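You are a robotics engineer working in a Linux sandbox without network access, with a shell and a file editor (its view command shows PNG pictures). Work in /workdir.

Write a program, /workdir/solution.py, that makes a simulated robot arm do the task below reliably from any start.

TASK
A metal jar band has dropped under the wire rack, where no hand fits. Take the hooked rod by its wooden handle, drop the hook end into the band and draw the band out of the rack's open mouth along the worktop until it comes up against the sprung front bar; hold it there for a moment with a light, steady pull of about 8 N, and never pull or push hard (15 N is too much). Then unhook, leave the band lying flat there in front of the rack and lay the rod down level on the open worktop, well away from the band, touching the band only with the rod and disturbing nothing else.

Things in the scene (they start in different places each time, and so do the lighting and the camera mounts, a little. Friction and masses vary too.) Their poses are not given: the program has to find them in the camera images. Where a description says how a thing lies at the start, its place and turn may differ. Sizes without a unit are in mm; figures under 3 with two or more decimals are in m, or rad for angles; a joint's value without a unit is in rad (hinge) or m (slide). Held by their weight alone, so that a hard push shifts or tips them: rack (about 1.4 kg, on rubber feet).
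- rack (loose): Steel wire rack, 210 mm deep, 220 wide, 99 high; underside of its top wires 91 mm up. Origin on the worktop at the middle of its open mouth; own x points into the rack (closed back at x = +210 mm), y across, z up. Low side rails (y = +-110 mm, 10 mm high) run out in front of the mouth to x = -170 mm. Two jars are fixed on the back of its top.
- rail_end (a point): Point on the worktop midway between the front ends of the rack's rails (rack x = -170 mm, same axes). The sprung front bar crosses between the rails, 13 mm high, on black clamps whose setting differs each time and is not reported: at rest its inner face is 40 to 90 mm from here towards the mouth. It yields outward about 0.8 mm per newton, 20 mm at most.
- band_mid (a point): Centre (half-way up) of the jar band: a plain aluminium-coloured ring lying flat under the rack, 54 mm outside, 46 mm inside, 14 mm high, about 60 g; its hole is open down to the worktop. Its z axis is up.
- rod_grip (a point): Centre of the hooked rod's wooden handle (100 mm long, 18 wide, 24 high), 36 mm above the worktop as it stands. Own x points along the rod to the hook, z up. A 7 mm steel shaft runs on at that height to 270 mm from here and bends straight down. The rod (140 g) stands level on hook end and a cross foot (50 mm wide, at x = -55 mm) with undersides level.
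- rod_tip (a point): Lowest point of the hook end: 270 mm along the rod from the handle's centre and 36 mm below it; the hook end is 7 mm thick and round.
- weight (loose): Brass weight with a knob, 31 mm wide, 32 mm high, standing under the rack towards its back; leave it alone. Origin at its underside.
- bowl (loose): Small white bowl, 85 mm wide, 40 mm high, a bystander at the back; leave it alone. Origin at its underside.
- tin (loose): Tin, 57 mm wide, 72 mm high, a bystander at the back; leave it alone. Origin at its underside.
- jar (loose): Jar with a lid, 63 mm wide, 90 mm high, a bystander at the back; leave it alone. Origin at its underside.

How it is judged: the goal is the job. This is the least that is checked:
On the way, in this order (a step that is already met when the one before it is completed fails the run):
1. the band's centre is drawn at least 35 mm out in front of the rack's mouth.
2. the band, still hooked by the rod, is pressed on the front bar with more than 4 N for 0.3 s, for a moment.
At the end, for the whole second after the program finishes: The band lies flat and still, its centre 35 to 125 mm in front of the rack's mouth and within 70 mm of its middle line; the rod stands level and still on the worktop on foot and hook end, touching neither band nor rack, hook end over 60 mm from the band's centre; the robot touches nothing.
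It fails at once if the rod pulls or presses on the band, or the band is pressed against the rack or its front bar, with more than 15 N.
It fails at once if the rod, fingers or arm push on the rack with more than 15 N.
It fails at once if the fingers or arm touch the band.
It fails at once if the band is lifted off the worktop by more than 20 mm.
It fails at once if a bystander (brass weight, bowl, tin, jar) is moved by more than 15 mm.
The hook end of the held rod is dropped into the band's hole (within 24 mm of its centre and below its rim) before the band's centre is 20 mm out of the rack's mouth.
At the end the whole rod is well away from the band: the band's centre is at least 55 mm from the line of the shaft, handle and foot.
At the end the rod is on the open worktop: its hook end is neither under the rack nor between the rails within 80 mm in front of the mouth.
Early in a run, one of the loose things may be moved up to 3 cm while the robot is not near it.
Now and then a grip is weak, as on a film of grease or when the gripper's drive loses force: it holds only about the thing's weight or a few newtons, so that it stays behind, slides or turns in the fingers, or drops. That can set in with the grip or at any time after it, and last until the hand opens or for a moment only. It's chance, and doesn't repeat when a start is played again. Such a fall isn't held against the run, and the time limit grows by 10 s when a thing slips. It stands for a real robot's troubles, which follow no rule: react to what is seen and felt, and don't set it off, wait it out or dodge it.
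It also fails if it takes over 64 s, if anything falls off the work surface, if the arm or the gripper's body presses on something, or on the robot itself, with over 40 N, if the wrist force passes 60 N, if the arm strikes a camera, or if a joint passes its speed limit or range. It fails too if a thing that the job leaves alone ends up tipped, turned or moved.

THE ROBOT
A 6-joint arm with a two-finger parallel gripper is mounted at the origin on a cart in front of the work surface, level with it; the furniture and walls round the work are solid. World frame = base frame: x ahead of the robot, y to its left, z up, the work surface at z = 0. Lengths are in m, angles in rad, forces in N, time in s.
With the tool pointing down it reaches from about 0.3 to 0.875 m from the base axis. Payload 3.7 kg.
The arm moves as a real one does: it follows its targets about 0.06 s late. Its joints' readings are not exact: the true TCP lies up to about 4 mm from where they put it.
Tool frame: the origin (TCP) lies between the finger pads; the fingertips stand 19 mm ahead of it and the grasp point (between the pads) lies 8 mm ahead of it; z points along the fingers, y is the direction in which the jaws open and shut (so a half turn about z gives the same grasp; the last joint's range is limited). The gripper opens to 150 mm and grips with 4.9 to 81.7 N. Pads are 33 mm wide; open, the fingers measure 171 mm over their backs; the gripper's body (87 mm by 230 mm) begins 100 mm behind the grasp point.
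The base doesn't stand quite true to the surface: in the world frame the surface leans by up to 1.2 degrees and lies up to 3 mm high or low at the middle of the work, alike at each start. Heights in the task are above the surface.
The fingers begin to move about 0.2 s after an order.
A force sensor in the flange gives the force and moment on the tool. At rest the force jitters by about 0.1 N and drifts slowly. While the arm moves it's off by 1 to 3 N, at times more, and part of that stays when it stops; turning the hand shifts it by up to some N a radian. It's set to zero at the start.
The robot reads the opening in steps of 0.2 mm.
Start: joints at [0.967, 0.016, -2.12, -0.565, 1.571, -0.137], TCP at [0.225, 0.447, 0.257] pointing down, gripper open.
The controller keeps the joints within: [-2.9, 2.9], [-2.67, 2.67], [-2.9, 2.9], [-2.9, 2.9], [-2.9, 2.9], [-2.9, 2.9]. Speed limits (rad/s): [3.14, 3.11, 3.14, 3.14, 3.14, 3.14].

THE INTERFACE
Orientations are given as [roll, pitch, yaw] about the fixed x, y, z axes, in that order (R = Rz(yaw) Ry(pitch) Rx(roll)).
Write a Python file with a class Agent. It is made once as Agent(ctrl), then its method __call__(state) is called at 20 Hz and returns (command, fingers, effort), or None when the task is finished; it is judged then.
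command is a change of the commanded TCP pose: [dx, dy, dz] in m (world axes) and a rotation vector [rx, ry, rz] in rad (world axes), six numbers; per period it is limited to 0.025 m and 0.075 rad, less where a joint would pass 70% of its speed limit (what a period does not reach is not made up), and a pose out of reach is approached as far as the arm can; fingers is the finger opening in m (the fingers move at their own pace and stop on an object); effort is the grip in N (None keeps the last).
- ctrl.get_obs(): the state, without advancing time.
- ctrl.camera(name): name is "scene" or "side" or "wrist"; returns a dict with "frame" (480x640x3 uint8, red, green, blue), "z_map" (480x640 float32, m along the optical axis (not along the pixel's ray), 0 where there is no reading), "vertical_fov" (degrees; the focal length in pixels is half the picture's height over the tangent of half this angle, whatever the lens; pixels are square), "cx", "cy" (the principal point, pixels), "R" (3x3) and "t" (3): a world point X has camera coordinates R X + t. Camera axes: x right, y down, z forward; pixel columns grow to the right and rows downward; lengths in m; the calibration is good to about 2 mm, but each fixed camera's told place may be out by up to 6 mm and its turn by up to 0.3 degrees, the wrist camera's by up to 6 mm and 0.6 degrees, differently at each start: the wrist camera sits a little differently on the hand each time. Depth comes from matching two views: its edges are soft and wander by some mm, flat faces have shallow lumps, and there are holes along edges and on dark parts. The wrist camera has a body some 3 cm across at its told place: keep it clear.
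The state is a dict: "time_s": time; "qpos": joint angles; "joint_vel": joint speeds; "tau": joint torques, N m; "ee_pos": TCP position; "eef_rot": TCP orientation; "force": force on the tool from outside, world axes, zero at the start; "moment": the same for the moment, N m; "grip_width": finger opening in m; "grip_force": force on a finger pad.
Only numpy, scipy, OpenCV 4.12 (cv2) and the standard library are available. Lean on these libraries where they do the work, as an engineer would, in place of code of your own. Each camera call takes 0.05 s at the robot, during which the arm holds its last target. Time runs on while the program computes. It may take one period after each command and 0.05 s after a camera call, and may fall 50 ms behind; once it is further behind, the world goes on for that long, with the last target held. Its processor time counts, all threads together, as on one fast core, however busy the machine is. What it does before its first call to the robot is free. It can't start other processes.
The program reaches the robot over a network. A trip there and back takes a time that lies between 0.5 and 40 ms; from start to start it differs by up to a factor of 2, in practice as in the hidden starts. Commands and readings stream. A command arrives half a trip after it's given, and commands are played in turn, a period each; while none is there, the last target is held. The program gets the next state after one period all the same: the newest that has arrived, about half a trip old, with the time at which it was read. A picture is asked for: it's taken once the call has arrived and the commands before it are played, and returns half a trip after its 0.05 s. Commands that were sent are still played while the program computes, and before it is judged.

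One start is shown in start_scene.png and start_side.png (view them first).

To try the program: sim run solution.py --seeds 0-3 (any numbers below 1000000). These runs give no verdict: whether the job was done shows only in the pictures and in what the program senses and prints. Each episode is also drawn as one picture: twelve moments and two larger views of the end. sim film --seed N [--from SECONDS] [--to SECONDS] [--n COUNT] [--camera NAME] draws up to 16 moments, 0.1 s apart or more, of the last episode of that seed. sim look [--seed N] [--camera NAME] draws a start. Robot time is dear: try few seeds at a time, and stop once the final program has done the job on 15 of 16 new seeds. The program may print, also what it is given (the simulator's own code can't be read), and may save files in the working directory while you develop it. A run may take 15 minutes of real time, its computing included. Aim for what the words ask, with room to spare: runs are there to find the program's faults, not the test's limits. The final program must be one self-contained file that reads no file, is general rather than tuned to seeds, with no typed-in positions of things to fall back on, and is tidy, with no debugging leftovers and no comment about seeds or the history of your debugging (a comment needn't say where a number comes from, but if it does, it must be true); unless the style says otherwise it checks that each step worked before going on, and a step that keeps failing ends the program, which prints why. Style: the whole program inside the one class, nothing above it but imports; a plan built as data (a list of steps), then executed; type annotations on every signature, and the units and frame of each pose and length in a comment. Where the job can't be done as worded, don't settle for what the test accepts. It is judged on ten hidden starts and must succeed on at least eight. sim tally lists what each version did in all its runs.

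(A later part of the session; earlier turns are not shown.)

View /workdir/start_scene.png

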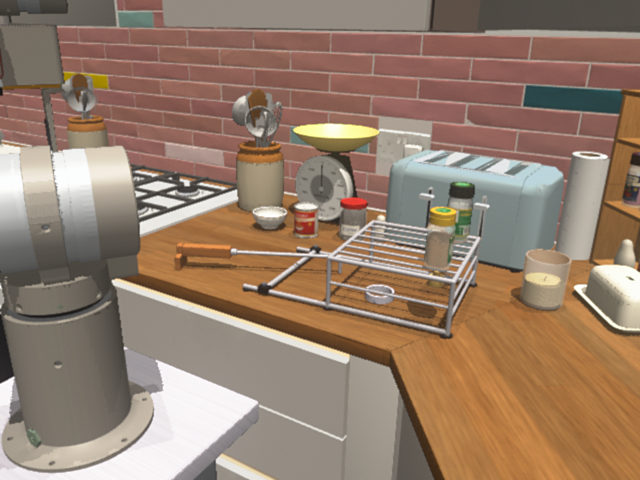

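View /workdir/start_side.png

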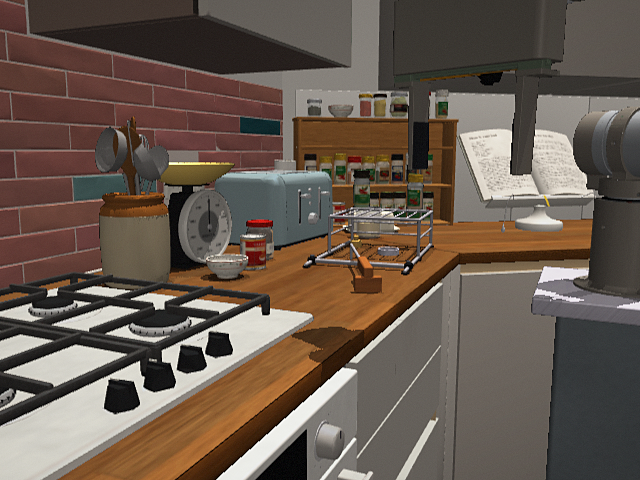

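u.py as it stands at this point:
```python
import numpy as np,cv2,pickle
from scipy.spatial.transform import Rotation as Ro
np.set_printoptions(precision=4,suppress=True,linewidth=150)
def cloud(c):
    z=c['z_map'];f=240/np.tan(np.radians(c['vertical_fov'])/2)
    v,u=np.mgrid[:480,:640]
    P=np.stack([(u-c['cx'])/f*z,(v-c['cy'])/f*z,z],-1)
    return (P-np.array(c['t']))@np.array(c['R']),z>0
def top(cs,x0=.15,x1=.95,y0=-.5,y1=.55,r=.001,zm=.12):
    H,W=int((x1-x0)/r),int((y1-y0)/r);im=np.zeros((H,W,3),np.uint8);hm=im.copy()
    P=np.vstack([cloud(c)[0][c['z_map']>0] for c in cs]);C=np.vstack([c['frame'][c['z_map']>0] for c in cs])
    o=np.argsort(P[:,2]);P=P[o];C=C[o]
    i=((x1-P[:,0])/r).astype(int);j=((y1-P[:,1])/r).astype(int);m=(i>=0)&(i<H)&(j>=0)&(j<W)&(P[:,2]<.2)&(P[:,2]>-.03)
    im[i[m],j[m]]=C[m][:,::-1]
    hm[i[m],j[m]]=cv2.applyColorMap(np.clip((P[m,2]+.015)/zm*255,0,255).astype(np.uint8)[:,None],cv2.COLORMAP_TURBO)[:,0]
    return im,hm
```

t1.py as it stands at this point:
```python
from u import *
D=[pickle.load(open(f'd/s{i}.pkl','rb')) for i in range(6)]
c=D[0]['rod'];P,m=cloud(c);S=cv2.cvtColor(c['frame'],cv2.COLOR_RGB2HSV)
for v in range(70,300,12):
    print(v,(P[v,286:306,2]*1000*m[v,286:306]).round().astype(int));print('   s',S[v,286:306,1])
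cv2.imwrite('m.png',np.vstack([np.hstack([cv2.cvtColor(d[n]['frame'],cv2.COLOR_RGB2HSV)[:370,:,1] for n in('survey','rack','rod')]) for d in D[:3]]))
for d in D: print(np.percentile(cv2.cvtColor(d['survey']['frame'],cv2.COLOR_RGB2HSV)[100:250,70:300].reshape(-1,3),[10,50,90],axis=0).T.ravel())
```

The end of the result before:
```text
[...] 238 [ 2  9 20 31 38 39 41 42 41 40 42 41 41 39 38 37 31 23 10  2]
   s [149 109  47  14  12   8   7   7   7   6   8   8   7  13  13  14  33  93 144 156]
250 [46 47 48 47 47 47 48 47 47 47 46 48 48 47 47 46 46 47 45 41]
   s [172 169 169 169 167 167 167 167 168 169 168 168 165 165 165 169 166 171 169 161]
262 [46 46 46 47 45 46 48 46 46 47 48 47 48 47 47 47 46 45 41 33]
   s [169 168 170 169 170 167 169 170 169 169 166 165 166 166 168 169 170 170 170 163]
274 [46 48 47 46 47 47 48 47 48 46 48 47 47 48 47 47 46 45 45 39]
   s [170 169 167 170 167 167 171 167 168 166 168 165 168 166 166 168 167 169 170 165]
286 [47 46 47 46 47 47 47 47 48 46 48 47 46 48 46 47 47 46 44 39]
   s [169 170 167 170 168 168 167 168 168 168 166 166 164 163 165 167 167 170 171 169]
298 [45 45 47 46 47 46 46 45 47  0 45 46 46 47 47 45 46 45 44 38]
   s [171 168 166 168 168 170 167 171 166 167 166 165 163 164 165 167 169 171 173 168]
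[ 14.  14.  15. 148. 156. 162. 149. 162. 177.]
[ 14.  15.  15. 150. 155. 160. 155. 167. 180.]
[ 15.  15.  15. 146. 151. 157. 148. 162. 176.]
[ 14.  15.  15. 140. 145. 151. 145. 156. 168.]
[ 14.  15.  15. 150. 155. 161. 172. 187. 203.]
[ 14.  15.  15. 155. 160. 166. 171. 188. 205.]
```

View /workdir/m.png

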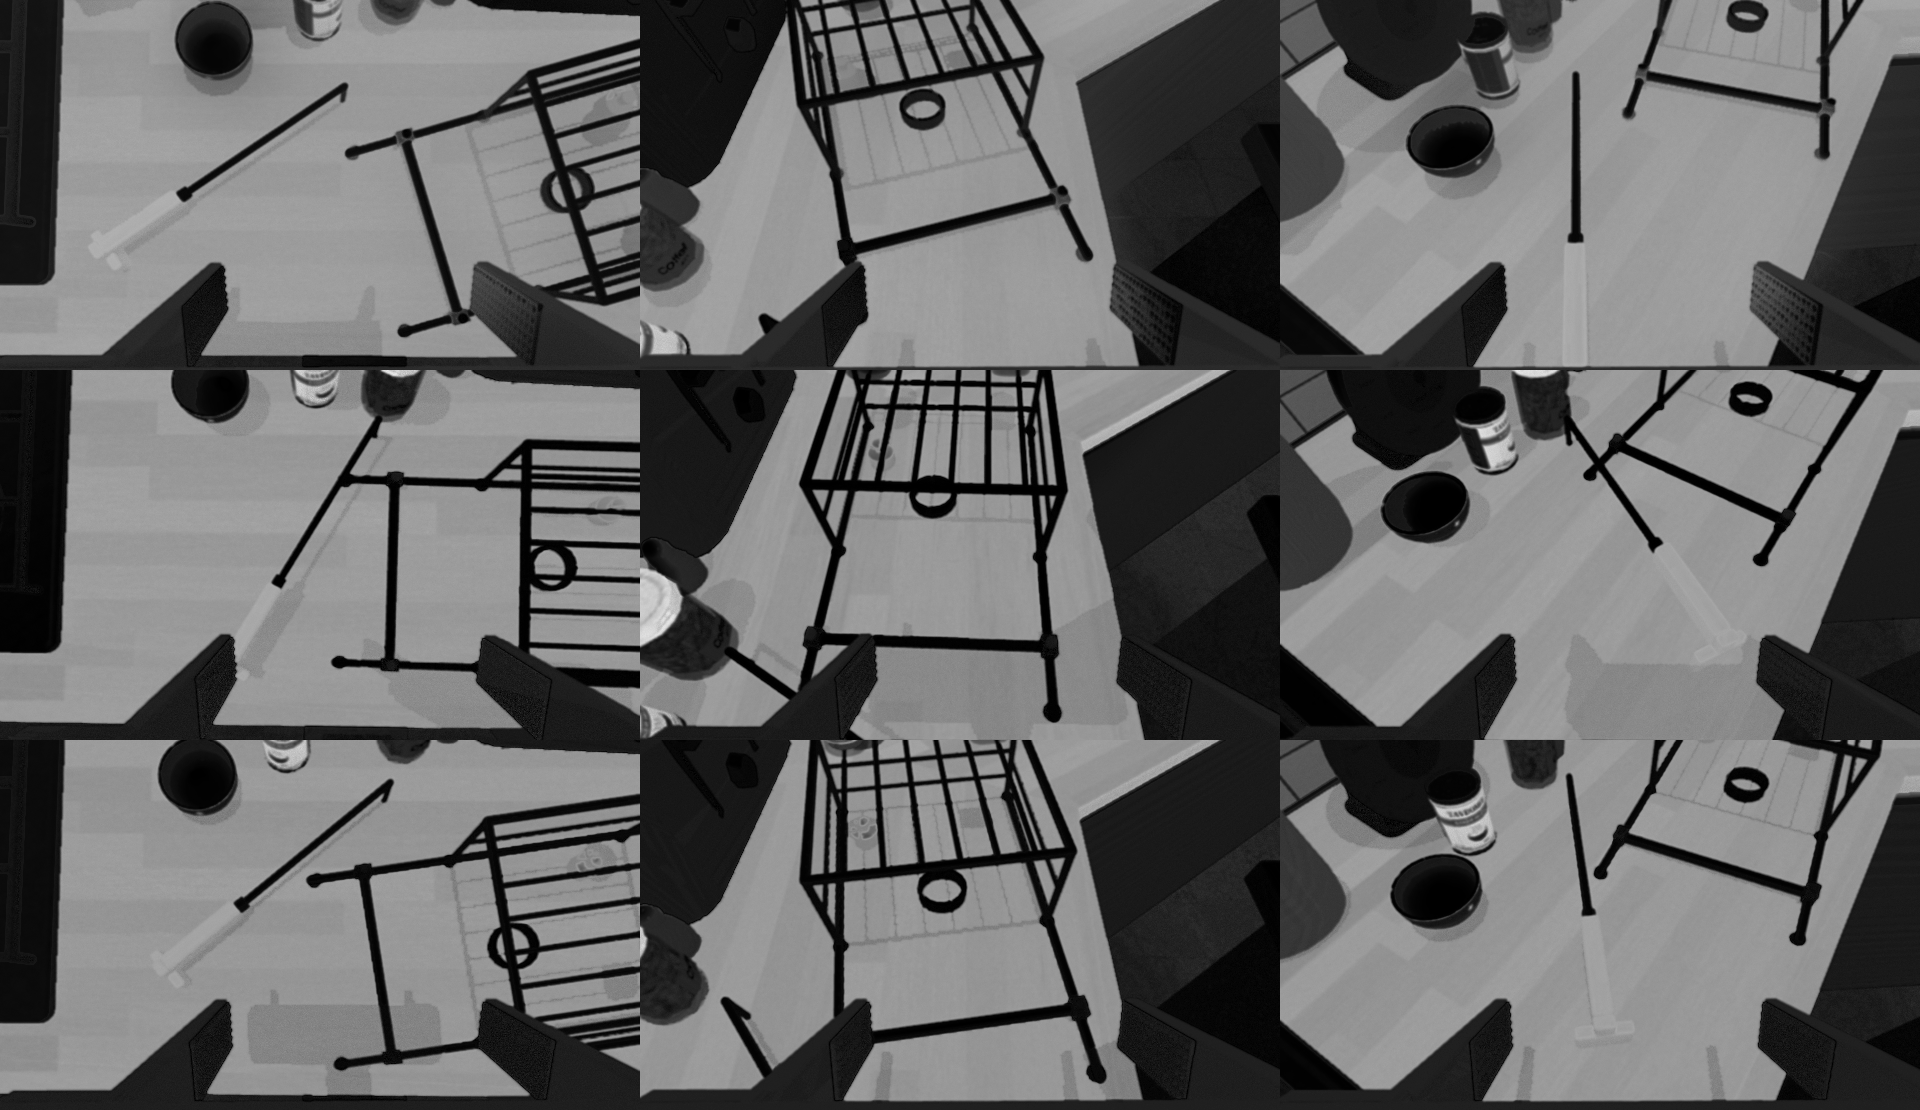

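```bash
cd /workdir; cat > solution.py <<'E'
from collections.abc import Callable, Generator
from types import SimpleNamespace

import cv2
import numpy as np
from scipy import ndimage
from scipy.optimize import least_squares
from scipy.spatial.transform import Rotation


class Agent:
    """Draws a jar band out from under a wire rack with a hooked rod.

    The hand holds the rod leaning towards the hook, so that the wrist camera sees rod,
    band and front bar in one picture and its mounting error cancels between them.

    Units are m, rad, N and s. A pose is a 4x4 matrix, in the world frame unless said
    otherwise. Heights are above the worktop. The rod and rack frames are those of the task.
    A stance is a pose of the rod as five numbers:
    [hook x, hook y (m, world), yaw (rad, world), hook height, foot height (m)].
    """

    # The rod: m, rod frame.
    HOOK = np.array([0.270, 0.0, -0.036])
    FOOT = np.array([-0.055, 0.0, -0.036])
    HANDLE_END = 0.050
    HANDLE_TOP = 0.012
    SHAFT_RADIUS = 0.0035
    GRASP_X = 0.015

    # The rack: m, rack frame; the heights are those of the wires' axes.
    RACK_DEPTH = 0.210
    RAIL_END = -0.170
    RAIL_Y = 0.110
    RAIL_Z = 0.006
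    TOP_Z = 0.095
    BAR_RADIUS = 0.005

    # The band: m.
    BAND_OUTER = 0.027
    BAND_INNER = 0.023
    BAND_HEIGHT = 0.014

    # The hand.
    LEAN = 0.70             # rad, of the fingers from the vertical towards the hook
    PAD_AHEAD = 0.008       # m, grasp point along tool z
    OPENING = 0.060         # m, between the fingers when open
    GRIP_FORCE = 70.0       # N
    WRIST_BEHIND = 0.26     # m, from the TCP back along tool z to the wrist's centre
    WRIST_REACH = 0.42      # m, from the base axis to the wrist: nearer, the arm is cramped

    # Heights of the carried rod: m above the worktop.
    HOOK_RAISED = 0.032     # clears band, bar and clamps, with the shaft under the rack's top
    HOOK_LOWERED = 0.002
    FOOT_RAISED = 0.008

    # Forces: N, and N m for the moment.
    PULL = 8.0
    BUMP_FORCE = 7.0
    TOUCH_MOMENT = 0.15

    # Top-down maps cover the arm's reach: corner and cell size in m, world x and y.
    MAP_CORNER = np.array([0.25, -0.55])
    MAP_CELL = 0.003
    MAP_SHAPE = (220, 400)

    TRIES = 4

    # ------------------------------------------------------------------ plan

    def __init__(self, ctrl: object) -> None:
        cv2.setNumThreads(1)
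        self.ctrl = ctrl
        self.state: dict = {}
        self.fingers = 0.150                    # m, ordered opening
        self.mount = np.eye(4)                  # pose of the tool in the wrist camera's frame
        self.plane = np.zeros(3)                # worktop: world z = plane . (x, y, 1), m
        self.room = np.zeros(self.MAP_SHAPE)    # m, from each map cell to an obstacle or edge
        self.rack = np.eye(4)                   # pose
        self.bar_x = 0.0                        # m, rack frame: axis of the front bar at rest
        self.band = np.zeros(3)                 # m, world: the band's centre
        self.rod = np.eye(4)                    # pose as last seen
        self.held: np.ndarray | None = None     # pose of the rod in the tool frame
        self.firm = False                       # the rod is held and has not slipped
        # Each step: its action, whether it needs the rod in hand, where to resume if it fails.
        plan = [
            (self.survey, False, self.survey),
            (self.take_rod, False, self.take_rod),
            (self.hook_band, True, self.hook_band),
            (self.draw_band, True, self.hook_band),
            (self.press_band, True, self.hook_band),
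            (self.unhook, True, self.unhook),
            (self.lay_rod, True, self.lay_rod),
            (self.inspect, False, self.lay_rod),
        ]
        self.commands = self.execute(plan)

    def __call__(self, state: dict) -> tuple[np.ndarray, float, float] | None:
        self.state = state
        command = next(self.commands, None)
        return None if command is None else (command, self.fingers, self.GRIP_FORCE)

    def execute(self, plan: list[tuple[Callable, bool, Callable]]) -> Generator:
        """Run the steps; one that finds it has not worked raises RuntimeError."""
        actions = [step[0] for step in plan]
        failures = [0] * len(plan)
        index = 0
        while index < len(plan):
            action, needs_rod, resume = plan[index]
            try:
                if needs_rod and not self.firm:
                    yield from self.take_rod()
                yield from action()
                index += 1
            except RuntimeError as reason:
                failures[index] += 1
                print(f"{self.state['time_s']:.1f} s, {action.__name__}: {reason}")
                if failures[index] == self.TRIES:
                    print(f"Giving up: {action.__name__} failed {self.TRIES} times.")
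                    return
                index = actions.index(resume)
        print("Done: the band is out and the rod is laid down.")

    # ------------------------------------------------------------------ steps

    def survey(self) -> Generator:
        """Look down on the worktop and find rod, rack and free room."""
        yield from self.wait(0.05)
        self.mount = np.linalg.inv(self.camera_pose(self.ctrl.camera("wrist"))) @ self.tool()
        # m, world: a lookout ahead of the robot, short of the wall cupboards.
        yield from self.glide(self.pose([0.44, 0.10, 0.30], self.leaning(0.08)), 0.35)
        view = self.look()
        self.rod = self.find_rod(view)
        self.find_rack(view)
        self.map_room(view)

    def take_rod(self) -> Generator:
        """Grip the handle; a rod that has slipped in the fingers is first stood down."""
        if self.held is not None:
            yield from self.stand_rod()
        self.fingers = self.OPENING
        grasp = (self.pose([self.GRASP_X, 0, 0], self.leaning(self.LEAN))
                 @ self.pose([0, 0, -self.PAD_AHEAD]))      # the tool in the rod frame
        above = self.pose([0, 0, 0.050])                    # m, world
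        for _ in range(3):
            aimed = self.rod
            yield from self.glide(above @ aimed @ grasp, 0.25)
            self.rod = self.find_rod(self.look())
            if self.apart(aimed, self.rod) < 0.020:         # m
                break
        yield from self.glide(self.rod @ grasp, 0.08, self.BUMP_FORCE)
        yield from self.move_fingers(0.0)
        if not 0.014 < self.state["grip_width"] < 0.022:    # m, round the handle's width
            yield from self.move_fingers(self.OPENING)
            raise RuntimeError("the fingers missed the handle")
        self.track_rod(self.look())
        self.firm = True

    def hook_band(self) -> Generator:
        """Carry the hook in through the mouth and lower it into the band's hole."""
        if self.is_hooked():
            return
        yield from self.raise_hook()
        across = np.clip(self.local(self.rack, self.band)[1], -0.05, 0.05) if self.band.any() else 0
        # m, rack frame: from here the band shows beyond the hook.
        yield from self.carry(self.in_line([-0.070, across], self.HOOK_RAISED), 0.12)
        view = self.look()
        self.fit_rack(view)
        self.find_band(view)
        centre = self.local(self.rack, self.band)[:2]
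        yield from self.carry(self.in_line(centre, self.HOOK_RAISED), 0.10)
        yield from self.touch_down()
        self.find_band(self.check_grip())
        if not self.is_hooked():
            raise RuntimeError("the hook did not go into the band")

    def draw_band(self) -> Generator:
        """Drag the band along the worktop to just short of the front bar."""
        yield from self.carry(np.r_[self.stance()[:3], self.HOOK_LOWERED, self.FOOT_RAISED], 0.04)
        # m, rack frame: where the hook is when the band meets the bar, well between the rails.
        meet = self.bar_x + self.BAR_RADIUS + self.BAND_OUTER - self.BAND_INNER + self.SHAFT_RADIUS
        across = np.clip(self.local(self.rack, self.band)[1], -0.035, 0.035)
        yield from self.carry(self.in_line([meet + 0.006, across], self.HOOK_LOWERED), 0.06)
        self.find_band(self.look())
        if not self.is_hooked():
            raise RuntimeError("the band did not follow the hook")

    def press_band(self) -> Generator:
        """Pull the band on the sprung bar under force control, hold it, and ease off."""
        outward = -self.rack[:3, 0]                         # unit vector, world
        zero = yield from self.mean_force()
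        start = self.tool()
        travel, steady = 0.0, 0.0                           # m along outward; s at the pull
        for _ in range(140):
            pull = (zero - self.state["force"]) @ outward
            steady = steady + 0.05 if abs(pull - self.PULL) < 1.0 else 0.0
            if steady > 1.2 or travel > 0.024:
                break
            step = np.clip(0.00012 * (self.PULL - pull), -0.001, 0.0005)    # m per period
            travel += step
            yield np.r_[step * outward, 0, 0, 0]
        view = self.look()
        yield from self.glide(start, 0.015)
        if steady <= 1.2:
            self.check_grip()
            raise RuntimeError("no steady pull built up against the bar")

    def unhook(self) -> Generator:
        """Centre the hook in the hole, so that it does not rub, and lift it out."""
        self.find_band(self.check_grip())
        if self.is_hooked():
            yaw = self.stance()[2]
            yield from self.carry(np.r_[self.band[:2], yaw, 0.004, self.FOOT_RAISED], 0.04)
        yield from self.raise_hook()
        self.find_band(self.look())

    def lay_rod(self) -> Generator:
        """Stand the rod on the open worktop and take the hand away."""
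        yield from self.raise_hook()
        yield from self.carry(np.r_[self.resting_place(), self.HOOK_RAISED, self.FOOT_RAISED], 0.12)
        yield from self.stand_rod()
        yield from self.glide(self.pose([0, 0, 0.08]) @ self.tool(), 0.12)      # m, world

    def inspect(self) -> Generator:
        """Check that rod and band were left as asked."""
        self.rod = self.find_rod(self.look())
        if np.abs(self.stance()[3:]).max() > 0.006:         # m
            raise RuntimeError("the rod does not stand level on the worktop")
        # m, rack frame: looking down between the rails.
        lookout = self.rack @ self.pose([self.RAIL_END - 0.06, 0, 0.15], self.leaning(self.LEAN))
        yield from self.glide(lookout, 0.2)
        self.find_band(self.look())
        x, y, _ = self.local(self.rack, self.band)          # m, rack frame
        if not (-0.125 < x < -0.035 and abs(y) < 0.070):
            raise RuntimeError("the band does not lie in front of the rack")

    # ------------------------------------------------------------------ handling the rod

    def stance(self) -> np.ndarray:
        """The rod's present stance."""
        rod = self.rod if self.held is None else self.tool() @ self.held
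        hook, foot = self.world(rod, self.HOOK), self.world(rod, self.FOOT)
        return np.r_[hook[:2], self.yaw(rod), self.height(hook), self.height(foot)]

    def tool_for(self, stance: np.ndarray) -> np.ndarray:
        """The tool pose that gives the held rod a stance."""
        x, y, yaw, hook_height, foot_height = stance
        pitch = np.arcsin((foot_height - hook_height) / (self.HOOK[0] - self.FOOT[0]))
        hook = self.on_worktop(x, y, yaw) @ self.pose([0, 0, hook_height], [0, pitch, 0])
        return hook @ self.pose(-self.HOOK) @ np.linalg.inv(self.held)

    def in_line(self, place: list[float] | np.ndarray, hook_height: float) -> np.ndarray:
        """The stance pointing into the rack with the hook over place (m, rack x and y)."""
        hook = self.world(self.rack, np.r_[place, 0])
        return np.r_[hook[:2], self.yaw(self.rack), hook_height, self.FOOT_RAISED]

    def is_hooked(self) -> bool:
        """Whether the hook is inside the band as last seen, at least half-way down."""
        stance = self.stance()
        return bool(np.linalg.norm(stance[:2] - self.band[:2]) < self.BAND_OUTER - 0.001
                    and stance[3] < self.BAND_HEIGHT / 2)

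    def carry(self, goal: np.ndarray, speed: float) -> Generator:
        """Bring the rod to a stance (speed in m/s) in short legs, checking the grip after each."""
        start = self.stance()
        change = goal - start
        legs = 1 + int(max(np.linalg.norm(change[:2]) / 0.065, abs(change[2]) / 0.35))  # m, rad
        for leg in range(1, legs + 1):
            yield from self.glide(self.tool_for(start + change * leg / legs), speed, self.BUMP_FORCE)
            self.check_grip()

    def raise_hook(self) -> Generator:
        """Lift the rod to its carrying heights."""
        stance = self.stance()
        if stance[3] < self.HOOK_RAISED - 0.004:            # m
            yield from self.carry(np.r_[stance[:3], self.HOOK_RAISED, self.FOOT_RAISED], 0.025)

    def touch_down(self) -> Generator:
        """Lower the hook until the moment about the jaws' axis shows that it rests."""
        stance = self.stance()
        if stance[3] > 0.024:                               # m: above anything it could land on
            stance[3] = 0.022
            yield from self.glide(self.tool_for(stance), 0.03)
        jaws = self.tool()[:3, 1]                           # unit vector, world
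        zero = self.state["moment"] @ jaws
        while stance[3] > -0.004 and self.state["moment"] @ jaws - zero < self.TOUCH_MOMENT:
            before = self.tool_for(stance)
            stance[3] -= 0.0006                             # m per period
            yield self.change(before, self.tool_for(stance))
        yield from self.wait(0.2)

    def stand_rod(self) -> Generator:
        """Set the rod on its foot and hook and let go."""
        self.firm = False
        stance = self.stance()
        stance[4] = 0.001                                   # m
        yield from self.glide(self.tool_for(stance), 0.03)
        yield from self.touch_down()
        self.rod, self.held = self.tool() @ self.held, None
        yield from self.move_fingers(self.OPENING)

    def check_grip(self) -> SimpleNamespace:
        """Look, and fail if the rod has moved in the fingers. Returns the view."""
        view, before = self.look(), self.held
        self.firm = False
        self.track_rod(view)
        if self.apart(before, self.held) > 0.005:           # m
            raise RuntimeError("the rod slipped in the fingers")
        self.firm = True
        return view

    def track_rod(self, view: SimpleNamespace) -> None:
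        """Measure how the rod lies in the hand."""
        self.rod = self.fit_rod(view, self.rod if self.held is None else view.tool @ self.held)
        self.held = np.linalg.inv(view.tool) @ self.rod

    def apart(self, first: np.ndarray, second: np.ndarray) -> float:
        """The larger of the hook's and the foot's shift between two poses of the rod, m."""
        ends = np.array([self.HOOK, self.FOOT])
        return np.linalg.norm(self.world(first, ends) - self.world(second, ends), axis=1).max()

    def resting_place(self) -> np.ndarray:
        """Hook x, y (m) and yaw (rad), world, of a near and roomy place away from the band."""
        now = self.stance()
        hooks = self.cell_centres(np.argwhere(self.room > 0.02)[::7])
        behind = np.linspace(0, self.HOOK[0] - self.FOOT[0], 14)    # m from the hook
        breadth = np.r_[np.zeros(13), 0.020]                        # m more room for the foot
        wrist_behind = self.HOOK[0] - self.GRASP_X + self.WRIST_BEHIND * np.sin(self.LEAN)
        places = []
        for turn in np.linspace(-1.2, 1.2, 25):
            yaw = now[2] + turn
            along = np.array([np.cos(yaw), np.sin(yaw)])
            cells = self.cells(hooks[:, None] - behind[:, None] * along)
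            room = (self.room[cells[..., 0], cells[..., 1]] - breadth).min(axis=1)
            off_line = np.abs((self.band[:2] - hooks) @ [-along[1], along[0]])
            reach = np.linalg.norm(hooks - wrist_behind * along, axis=1)
            fit = (room > 0.015) & (off_line > 0.085) & (reach > self.WRIST_REACH)
            merit = (np.minimum(room, 0.05) - 0.01 * abs(turn)
                     - 0.03 * np.linalg.norm(hooks - now[:2], axis=1))
            places.append(np.c_[merit, hooks, np.full(len(hooks), yaw)][fit])
        places = np.vstack(places)
        if not len(places):
            raise RuntimeError("there is no free place for the rod")
        return places[places[:, 0].argmax(), 1:]

    # ------------------------------------------------------------------ moving and feeling

    def tool(self) -> np.ndarray:
        """The measured pose of the tool."""
        return self.pose(self.state["ee_pos"], self.state["eef_rot"])

    def wait(self, seconds: float) -> Generator:
        """Hold still."""
        for _ in range(round(seconds * 20)):
            yield np.zeros(6)

    def glide(self, goal: np.ndarray, speed: float, limit: float = np.inf) -> Generator:
        """Move the tool to a pose at a mean speed (m/s); back off if the force passes limit (N)."""
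        change = self.change(self.tool(), goal)
        seconds = max(np.linalg.norm(change[:3]) / speed, np.linalg.norm(change[3:]) / 0.7, 0.3)
        phase = np.linspace(0, 1, round(seconds * 20) + 1)
        steps = np.outer(np.diff(phase ** 2 * (3 - 2 * phase)), change)
        zero = self.state["force"]
        for count, step in enumerate(steps):
            if np.linalg.norm(self.state["force"] - zero) > limit:
                yield from -steps[:count][::-1][:5]
                yield from self.wait(0.2)
                if self.firm:
                    self.check_grip()
                raise RuntimeError("something is in the way")
            yield step
        yield from self.wait(0.2)
        if np.linalg.norm(self.change(self.tool(), goal)[:3]) > 0.008:      # m
            raise RuntimeError("the arm did not reach its goal")

    def move_fingers(self, opening: float) -> Generator:
        """Order an opening (m) and wait until the fingers have stopped."""
        self.fingers = opening
        yield from self.wait(0.35)
        for _ in range(15):
            width = self.state["grip_width"]
            yield from self.wait(0.15)
            if abs(self.state["grip_width"] - width) < 0.0003:
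                return

    def mean_force(self) -> Generator:
        """Hold still and return the mean force (N, world)."""
        readings = []
        for still in self.wait(0.3):
            yield still
            readings.append(self.state["force"])
        return np.mean(readings, axis=0)

    # ------------------------------------------------------------------ seeing

    def look(self) -> SimpleNamespace:
        """Take a wrist picture and refit the worktop's plane to it.

        The view holds the poses of camera and tool, the lens matrix (pixels), and per pixel a
        ray and a point (m, world), a height (m, NaN without depth) and the colour class.
        """
        shot = self.ctrl.camera("wrist")
        camera, depth = self.camera_pose(shot), shot["z_map"]
        focal = depth.shape[0] / 2 / np.tan(np.radians(shot["vertical_fov"]) / 2)
        lens = np.array([[focal, 0, shot["cx"]], [0, focal, shot["cy"]], [0, 0, 1]])
        pixels = np.dstack(np.indices(depth.shape, np.float32)[::-1])
        rays = cv2.transform(pixels, camera[:3, :3] @ np.linalg.inv(lens))
        points = rays * np.where(depth > 0, depth, np.nan)[..., None] + np.float32(camera[:3, 3])
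        # Steel and aluminium are grey and wood is not, in light and in shadow alike.
        grey = cv2.cvtColor(shot["frame"], cv2.COLOR_RGB2HSV)[..., 1] < 85
        wood = points[::5, ::5][~grey[::5, ::5]]
        for gate in (0.020, 0.005, 0.002):                  # m
            flat = wood[np.abs(self.height(wood)) < gate]
            if len(flat) < 200:
                raise RuntimeError("the worktop is not in view")
            self.plane = np.linalg.lstsq(np.c_[flat[:, :2], np.ones(len(flat))], flat[:, 2])[0]
        return SimpleNamespace(camera=camera, tool=camera @ self.mount, lens=lens, rays=rays,
                               points=points, height=self.height(points), grey=grey)

    def project(self, view: SimpleNamespace, points: np.ndarray) -> np.ndarray:
        """Pixel columns and rows of points (m, world)."""
        image = self.local(view.camera, points) @ view.lens.T
        return image[:, :2] / image[:, 2:]

    def at_height(self, view: SimpleNamespace, mask: np.ndarray, height: float) -> np.ndarray:
        """Where the masked pixels' rays pass a height (m): points in m, world."""
        eye, rays = view.camera[:3, 3], view.rays[mask]
        climb = rays[:, 2] - rays[:, :2] @ self.plane[:2]
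        return eye + rays * ((height - self.height(eye)) / climb)[:, None]

    def off_rod(self, view: SimpleNamespace) -> np.ndarray:
        """Mask of the pixels that do not show the rod."""
        # Opposite corners (m, rod frame) of boxes round handle, foot, shaft and hook.
        boxes = [((-0.062, -0.014, -0.016), (0.066, 0.014, 0.016)),
                 ((-0.068, -0.031, -0.036), (-0.043, 0.031, -0.008)),
                 ((0.050, -0.006, -0.006), (0.277, 0.006, 0.006)),
                 ((0.262, -0.006, -0.038), (0.277, 0.006, 0.006))]
        mask = np.ones(view.grey.shape, np.uint8)
        for low, high in boxes:
            corners = self.world(self.rod, np.array(np.meshgrid(*zip(low, high))).reshape(3, -1).T)
            if self.local(view.camera, corners)[:, 2].min() > 0.02:
                outline = np.rint(self.project(view, corners)).astype(np.int32)
                cv2.fillConvexPoly(mask, cv2.convexHull(outline), 0)
        return mask > 0

    def find_rod(self, view: SimpleNamespace) -> np.ndarray:
        """The rod's pose: a raised piece of wood from which a grey shaft runs out."""
        wood = self.top_down(view.points[~view.grey & (np.abs(view.height - 0.050) < 0.012)])
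        steel = self.top_down(view.points[view.grey & (np.abs(view.height - 0.044) < 0.020)])
        thin = ndimage.gaussian_filter(steel, 1) - ndimage.gaussian_filter(steel, 5)
        labels, count = ndimage.label(wood, np.ones((3, 3)))
        yaws = np.radians(np.arange(-180, 180))
        along = np.c_[np.cos(yaws), np.sin(yaws)]
        shaft = np.linspace(0.07, 0.24, 40)[:, None, None] * along      # m from the handle, world
        best, guess = 0.2, None
        for label in range(1, count + 1):
            piece = np.argwhere(labels == label)
            if len(piece) < 30:
                continue
            centre = self.cell_centres(piece.mean(axis=0))
            cells = self.cells(centre + shaft)
            scores = np.percentile(thin[cells[..., 0], cells[..., 1]], 25, axis=0)
            if scores.max() > best:
                best, guess = scores.max(), self.on_worktop(*centre, yaws[scores.argmax()])
        if guess is None:
            raise RuntimeError("the rod is not in view")
        return self.fit_rod(view, guess @ self.pose([0, 0, -self.HOOK[2]]))

    def fit_rod(self, view: SimpleNamespace, guess: np.ndarray) -> np.ndarray:
        """Refine a pose of the rod from the line of its shaft and the end of its handle."""
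        raised = view.grey & (view.height > 0.026)
        points = self.local(guess, view.points[raised])     # m, frame of the guess
        points = points[(np.abs(points[:, 1]) < 0.018) & (np.abs(points[:, 2] + 0.008) < 0.032)]
        # Depth blends into the background at the shaft's edges, so only its crest is used.
        crest = []
        for x in np.arange(0.085, 0.235, 0.006):
            piece = points[np.abs(points[:, 0] - x) < 0.003]
            if len(piece) >= 4:
                crest.append(piece[piece[:, 2] > piece[:, 2].max() - 0.0025].mean(axis=0))
        if len(crest) < 10:
            raise RuntimeError("the rod's shaft is not in view")
        crest = np.array(crest)
        side, top = (self.fit_line(crest[:, 0], crest[:, axis]) for axis in (1, 2))
        rod = guess @ self.pose([0, side[1], top[1] - 0.8 * self.SHAFT_RADIUS],
                                [0, -np.arctan(top[0]), np.arctan(side[0])])
        # Along the handle's top, wood gives way to grey at the handle's end.
        xs = np.arange(0.0, 0.12, 0.0004)                   # m, rod frame
        line = np.c_[xs, np.zeros_like(xs), np.full_like(xs, self.HANDLE_TOP)]
        pixels = self.project(view, self.world(rod, line))[:, ::-1].T
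        wood = ~ndimage.map_coordinates(view.grey, pixels, order=0)
        wood &= ndimage.map_coordinates(view.height, pixels, order=0) > 0.03
        grey = ndimage.map_coordinates(view.grey, pixels, order=0)
        edge = (np.convolve(wood, np.r_[np.zeros(15), np.ones(15)], "same")
                + np.convolve(grey, np.r_[np.ones(15), np.zeros(15)], "same"))
        return rod @ self.pose([xs[edge.argmax()] - self.HANDLE_END, 0, 0])

    @staticmethod
    def fit_line(x: np.ndarray, y: np.ndarray) -> np.ndarray:
        """Slope and intercept (m) of a line through points (m), discounting outliers."""
        def misfit(line: np.ndarray) -> np.ndarray:
            return (np.polyval(line, x) - y) / 0.001
        return least_squares(misfit, [0.0, np.median(y)], loss="cauchy").x

    def rack_points(self, view: SimpleNamespace) -> tuple[np.ndarray, np.ndarray]:
        """Grey points (m, world) at the height of the rails and at that of the rack's top."""
        grey = view.grey & self.off_rod(view)
        low = grey & (np.abs(view.height - 0.008) < 0.009)
        top = grey & (np.abs(view.height - self.TOP_Z) < 0.010)
        return self.at_height(view, low, self.RAIL_Z), self.at_height(view, top, self.TOP_Z)

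    def find_rack(self, view: SimpleNamespace) -> None:
        """Find the rack by its two rails and the wire over its mouth, then its front bar."""
        low, top = self.rack_points(view)
        layers = np.dstack([self.top_down(low), self.top_down(top)])
        thin = cv2.GaussianBlur(layers, (0, 0), 1.2) - cv2.GaussianBlur(layers, (0, 0), 5)
        # m, rack frame.
        rails = np.vstack([np.linspace([self.RAIL_END, y, 0], [0, y, 0], 30)
                           for y in (-self.RAIL_Y, self.RAIL_Y)])
        wire = np.linspace([0, -self.RAIL_Y, 0], [0, self.RAIL_Y, 0], 40)
        mouths = self.cell_centres(np.argwhere(layers[..., 1] > 0))
        best, self.rack = 0.04, None
        for yaw in np.radians(np.arange(-180, 180, 2)) if len(mouths) else []:
            scores = 1.0
            for layer, part in enumerate((rails, wire)):
                cells = self.cells(mouths[:, None] + Rotation.from_euler("z", yaw).apply(part)[:, :2])
                scores = scores * thin[cells[..., 0], cells[..., 1], layer].mean(axis=1).clip(0)
            if scores.max() > best:
                best, self.rack = scores.max(), self.on_worktop(*mouths[scores.argmax()], yaw)
        if self.rack is None:
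            raise RuntimeError("the rack is not in view")
        x, y, _ = self.local(self.rack, low).T              # m, rack frame
        bar = x[(np.abs(y) < 0.08) & (x > self.RAIL_END + 0.02) & (x < self.RAIL_END + 0.10)]
        x, y, _ = self.local(self.rack, top).T
        mouth = x[(np.abs(y) < 0.08) & (np.abs(x) < 0.008)]
        if min(len(bar), len(mouth)) < 50:
            raise RuntimeError("the rack's front bar is not in view")
        self.bar_x = np.median(bar) - np.median(mouth)
        self.fit_rack(view)

    def fit_rack(self, view: SimpleNamespace) -> None:
        """Refine the rack's pose from rails and front bar; it may have been shifted."""
        def misfit(place: np.ndarray, points: np.ndarray) -> np.ndarray:
            x, y, _ = self.local(self.on_worktop(*place), points).T
            to_rail, to_bar = np.abs(y) - self.RAIL_Y, x - self.bar_x
            return np.where(np.abs(to_rail) < np.abs(to_bar), to_rail, to_bar)

        low = self.rack_points(view)[0][::3]
        x, y, _ = self.local(self.rack, low).T              # m, rack frame
        low = low[(x > self.RAIL_END - 0.01) & (x < -0.02) & (np.abs(y) < self.RAIL_Y + 0.04)]
        place = np.r_[self.rack[:2, 3], self.yaw(self.rack)]
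        for gate in (0.040, 0.010):                         # m
            near = low[np.abs(misfit(place, low)) < gate]
            if len(near) < 100:
                raise RuntimeError("the rack's rails are not in view")
            place = least_squares(misfit, place, loss="soft_l1", f_scale=0.004, args=(near,)).x
        self.rack = self.on_worktop(*place)

    def find_band(self, view: SimpleNamespace) -> None:
        """Find the band: a low grey ring lying flat between the rack's sides."""
        low = view.grey & (np.abs(view.height - 0.008) < 0.012) & self.off_rod(view)
        points = self.at_height(view, low, self.BAND_HEIGHT / 2)
        x, y, _ = self.local(self.rack, points).T           # m, rack frame
        points = points[(x > self.bar_x + 0.008) & (x < self.RACK_DEPTH)
                        & (np.abs(y) < self.RAIL_Y - 0.012), :2]
        radius = (self.BAND_OUTER + self.BAND_INNER) / 2
        distance = np.hypot(*np.mgrid[-14:15, -14:15]) * self.MAP_CELL
        ring = np.float32(np.abs(distance - radius) < 0.003)
        scores = cv2.filter2D(self.top_down(points), -1, (ring - ring.mean()) / ring.sum())
        if scores.max() < 0.25:
            raise RuntimeError("the band is not seen lying flat")
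        centre = self.cell_centres(np.array(np.unravel_index(scores.argmax(), scores.shape)))
        points = points[np.linalg.norm(points - centre, axis=1) < radius + 0.016]

        def misfit(middle: np.ndarray) -> np.ndarray:
            return (np.linalg.norm(points - middle, axis=1) - radius) / 0.008
        centre = least_squares(misfit, centre, loss="soft_l1").x
        self.band = self.world(self.on_worktop(*centre, 0), np.array([0, 0, self.BAND_HEIGHT / 2]))

    def map_room(self, view: SimpleNamespace) -> None:
        """Map the distance to the nearest obstacle or edge of the worktop, the rod aside."""
        def outline(points: np.ndarray) -> np.ndarray:
            return cv2.convexHull(self.cells(points)[:, ::-1].astype(np.int32))

        bare = ~view.grey & (np.abs(view.height) < 0.004)
        hand = ndimage.maximum_filter(view.height > 0.15, 15)
        things = ((view.grey & (view.height > -0.004)) | (view.height > 0.012)) & ~hand
        things &= ndimage.minimum_filter(self.off_rod(view), 9)
        free = np.zeros(self.MAP_SHAPE, np.uint8)
        cv2.fillConvexPoly(free, outline(view.points[bare]), 1)
        free[self.top_down(view.points[ndimage.binary_opening(things)]) > 0] = 0
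        corners = [(x, side * (self.RAIL_Y + 0.010), 0)     # m, rack frame
                   for x in (self.RAIL_END, self.RACK_DEPTH) for side in (-1, 1)]
        cv2.fillConvexPoly(free, outline(self.world(self.rack, np.array(corners))), 0)
        self.room = ndimage.distance_transform_edt(free) * self.MAP_CELL

    # ------------------------------------------------------------------ geometry

    @staticmethod
    def pose(position: list[float] | np.ndarray,
             angles: list[float] | np.ndarray | None = None) -> np.ndarray:
        """A pose from a position (m) and roll, pitch, yaw (rad), both in its parent frame."""
        matrix = np.eye(4)
        matrix[:3, 3] = position
        if angles is not None:
            matrix[:3, :3] = Rotation.from_euler("xyz", angles).as_matrix()
        return matrix

    @staticmethod
    def leaning(lean: float) -> list[float]:
        """Roll, pitch, yaw (rad) of a tool pointing down, its fingers swung towards +x by lean."""
        return [np.pi, -lean, 0.0]

    @staticmethod
    def camera_pose(shot: dict) -> np.ndarray:
        """The told pose of the camera that took a picture."""
        return np.linalg.inv(np.vstack([np.c_[shot["R"], shot["t"]], [0, 0, 0, 1]]))

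    @staticmethod
    def change(start: np.ndarray, goal: np.ndarray) -> np.ndarray:
        """Shift (m) and rotation vector (rad), world axes, from one pose to another."""
        turn = Rotation.from_matrix(goal[:3, :3] @ start[:3, :3].T)
        return np.r_[goal[:3, 3] - start[:3, 3], turn.as_rotvec()]

    @staticmethod
    def world(frame: np.ndarray, points: np.ndarray) -> np.ndarray:
        """Points (m) given in a frame, in that frame's parent."""
        return points @ frame[:3, :3].T + frame[:3, 3]

    @staticmethod
    def local(frame: np.ndarray, points: np.ndarray) -> np.ndarray:
        """World points (m) in a frame."""
        return (points - frame[:3, 3]) @ frame[:3, :3]

    @staticmethod
    def yaw(frame: np.ndarray) -> float:
        """Heading of a frame's x axis (rad, world)."""
        return np.arctan2(frame[1, 0], frame[0, 0])

    def height(self, points: np.ndarray) -> np.ndarray:
        """Height (m) of world points above the worktop."""
        slope_x, slope_y, level = self.plane.tolist()
        return points[..., 2] - slope_x * points[..., 0] - slope_y * points[..., 1] - level

    def on_worktop(self, x: float, y: float, yaw: float) -> np.ndarray:
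        """The pose lying on the worktop at x, y (m) with a yaw (rad), world."""
        slope_x, slope_y, _ = self.plane
        return (self.pose([x, y, self.plane @ [x, y, 1]], [slope_y, -slope_x, 0])
                @ self.pose([0, 0, 0], [0, 0, yaw]))

    def cells(self, points: np.ndarray) -> np.ndarray:
        """Map indices of points (m, world); those outside fall on the map's border."""
        index = ((points[..., :2] - self.MAP_CORNER) / self.MAP_CELL).astype(int)
        return np.clip(index, 0, np.array(self.MAP_SHAPE) - 1)

    def cell_centres(self, cells: np.ndarray) -> np.ndarray:
        """World x and y (m) of map indices."""
        return self.MAP_CORNER + (cells + 0.5) * self.MAP_CELL

    def top_down(self, points: np.ndarray) -> np.ndarray:
        """A map with 1 in each cell that holds one of the points (m, world)."""
        grid = np.zeros(self.MAP_SHAPE, np.float32)
        grid[tuple(self.cells(points).T)] = 1
        return grid
E
cat > t2.py <<'E'
from u import *
import time,solution
class C:
    def camera(s,n): return s.c
ims=[]
for i in range(6):
    d=pickle.load(open(f'd/s{i}.pkl','rb'));c=C();a=solution.Agent(c)
    c.c=d['survey'];t=time.time();v=a.look();t1=time.time();a.rod=a.find_rod(v);t2=time.time();a.find_rack(v);t3=time.time();a.map_room(v);t4=time.time()
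    print(i,'rod',a.stance(),'rack',a.rack[:2,3],a.yaw(a.rack),a.bar_x,np.diff([t,t1,t2,t3,t4]))
    im=d['survey']['frame'][...,::-1].copy();im[~a.off_rod(v),1]=255
    r=np.zeros((480,640,3),np.uint8);r[:330,:600]=cv2.resize(np.uint8(np.clip(a.room*3000,0,255))[::-1,::-1],(600,330))[...,None];ims.append(np.hstack([im,r])[:360])
    for n in('survey','rack','rod'):
        c.c=d[n];v=a.look()
        try:
            if n=='rod': a.rod=a.find_rod(v);print('   rod',a.stance())
            a.fit_rack(v);a.find_band(v);print('  ',n,a.rack[:2,3],a.yaw(a.rack),a.local(a.rack,a.band))
        except RuntimeError as e: print(n,e)
    print('   rest',a.resting_place())
cv2.imwrite('m.png',cv2.resize(np.hstack([np.vstack(ims[:3]),np.vstack(ims[3:])]),None,fx=.75,fy=.75))
E
python3 t2.py
```

View /workdir/m.png

```text
0 rod [ 0.6608  0.0921 -0.9742 -0.0005 -0.    ] rack [ 0.5349 -0.1061] 1.8581371645996905 -0.08693695764974133 [0.0233 0.0365 0.1119 0.0288]
   survey [ 0.5348 -0.105 ] 1.8566156835057548 [-0.0674  0.0041  0.007 ]
   rack [ 0.539  -0.0993] 1.8559762088099592 [-0.0757  0.0031  0.007 ]
   rod [ 0.6652  0.0955 -0.9723 -0.0002  0.0006]
   rod [ 0.537  -0.0984] 1.85422006629505 [-0.0736  0.0024  0.007 ]
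   rest [ 0.6835  0.0815 -0.9723]
1 rod [ 0.7033  0.0551 -0.5426 -0.0008  0.0005] rack [ 0.5328 -0.0708] -1.6075653499286617 -0.10671432254063516 [0.0101 0.0293 0.1154 0.0289]
   survey [ 0.5328 -0.0708] -1.607525712549689 [0.0796 0.0109 0.007 ]
   rack [ 0.5353 -0.0668] -1.6122558040749149 [0.0797 0.012  0.007 ]
   rod [ 0.7023  0.0605 -0.5488 -0.0009 -0.0008]
   rod [ 0.532  -0.0697] -1.6102230369205588 [0.0792 0.0125 0.007 ]
   rest [ 0.6865  0.1385 -0.6488]
2 rod [ 0.7093  0.0438 -0.8683 -0.0004 -0.0001] rack [ 0.5262 -0.0527] -1.4234982170419739 -0.10781623118504002 [0.0079 0.0309 0.1241 0.0287]
   survey [ 0.5262 -0.0527] -1.4235444156538732 [ 0.0538 -0.0033  0.007 ]
   rack [ 0.5276 -0.0528] -1.4229265430604474 [ 0.0521 -0.0033  0.007 ]
   rod [ 0.7077  0.0457 -0.8802 -0.0012  0.0008]
   rod [ 0.5271 -0.0557] -1.42400060403455 [ 0.0529 -0.003   0.007 ]
   rest [ 0.7195  0.0905 -0.8802]
3 rod [ 0.693   0.1254 -0.4235 -0.0002 -0.0005] rack [ 0.5374 -0.0591] -1.6218558123023836 -0.12929417823750236 [0.0105 0.0247 0.1186 0.0293]
   survey [ 0.5374 -0.0591] -1.6220422993613415 [0.0898 0.0208 0.007 ]
   rack [ 0.5402 -0.0566] -1.623225614013682 [0.0889 0.0211 0.007 ]
   rod [ 0.6965  0.112  -0.4344 -0.0009  0.0001]
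   rod [ 0.5395 -0.06  ] -1.620662130260848 [0.0897 0.0214 0.007 ]
   rest [ 0.6775  0.1685 -0.6344]
4 rod [ 0.6703  0.1907 -0.5044 -0.0005 -0.0006] rack [ 0.5531 -0.065 ] -1.5312148588556969 -0.10807256570699712 [0.0123 0.0308 0.1252 0.027 ]
   survey [ 0.5531 -0.065 ] -1.5311620236891337 [ 0.0958 -0.0008  0.007 ]
   rack [ 0.5506 -0.07  ] -1.536446781163842 [ 0.0953 -0.0007  0.007 ]
   rod [ 0.6861  0.1812 -0.5114 -0.0009  0.0007]
   rod [ 0.5536 -0.0713] -1.5311662562210497 [ 0.0939 -0.0007  0.007 ]
   rest [ 0.6895  0.1535 -0.7114]
5 rod [ 0.6765  0.1237 -0.7575  0.0002 -0.0011] rack [ 0.5149 -0.0522] -1.5360292662508266 -0.10743812623165483 [0.0105 0.033  0.1109 0.026 ]
   survey [ 0.5149 -0.0522] -1.5361869108442598 [ 0.052 -0.006  0.007]
   rack [ 0.5086 -0.0566] -1.5348111462718739 [ 0.0507 -0.0059  0.007 ]
   rod [ 0.6439  0.1349 -0.7644 -0.0008  0.0011]
   rod [ 0.51   -0.0593] -1.5373369477501524 [ 0.0511 -0.0054  0.007 ]
   rest [ 0.6745  0.1445 -0.7644]
```

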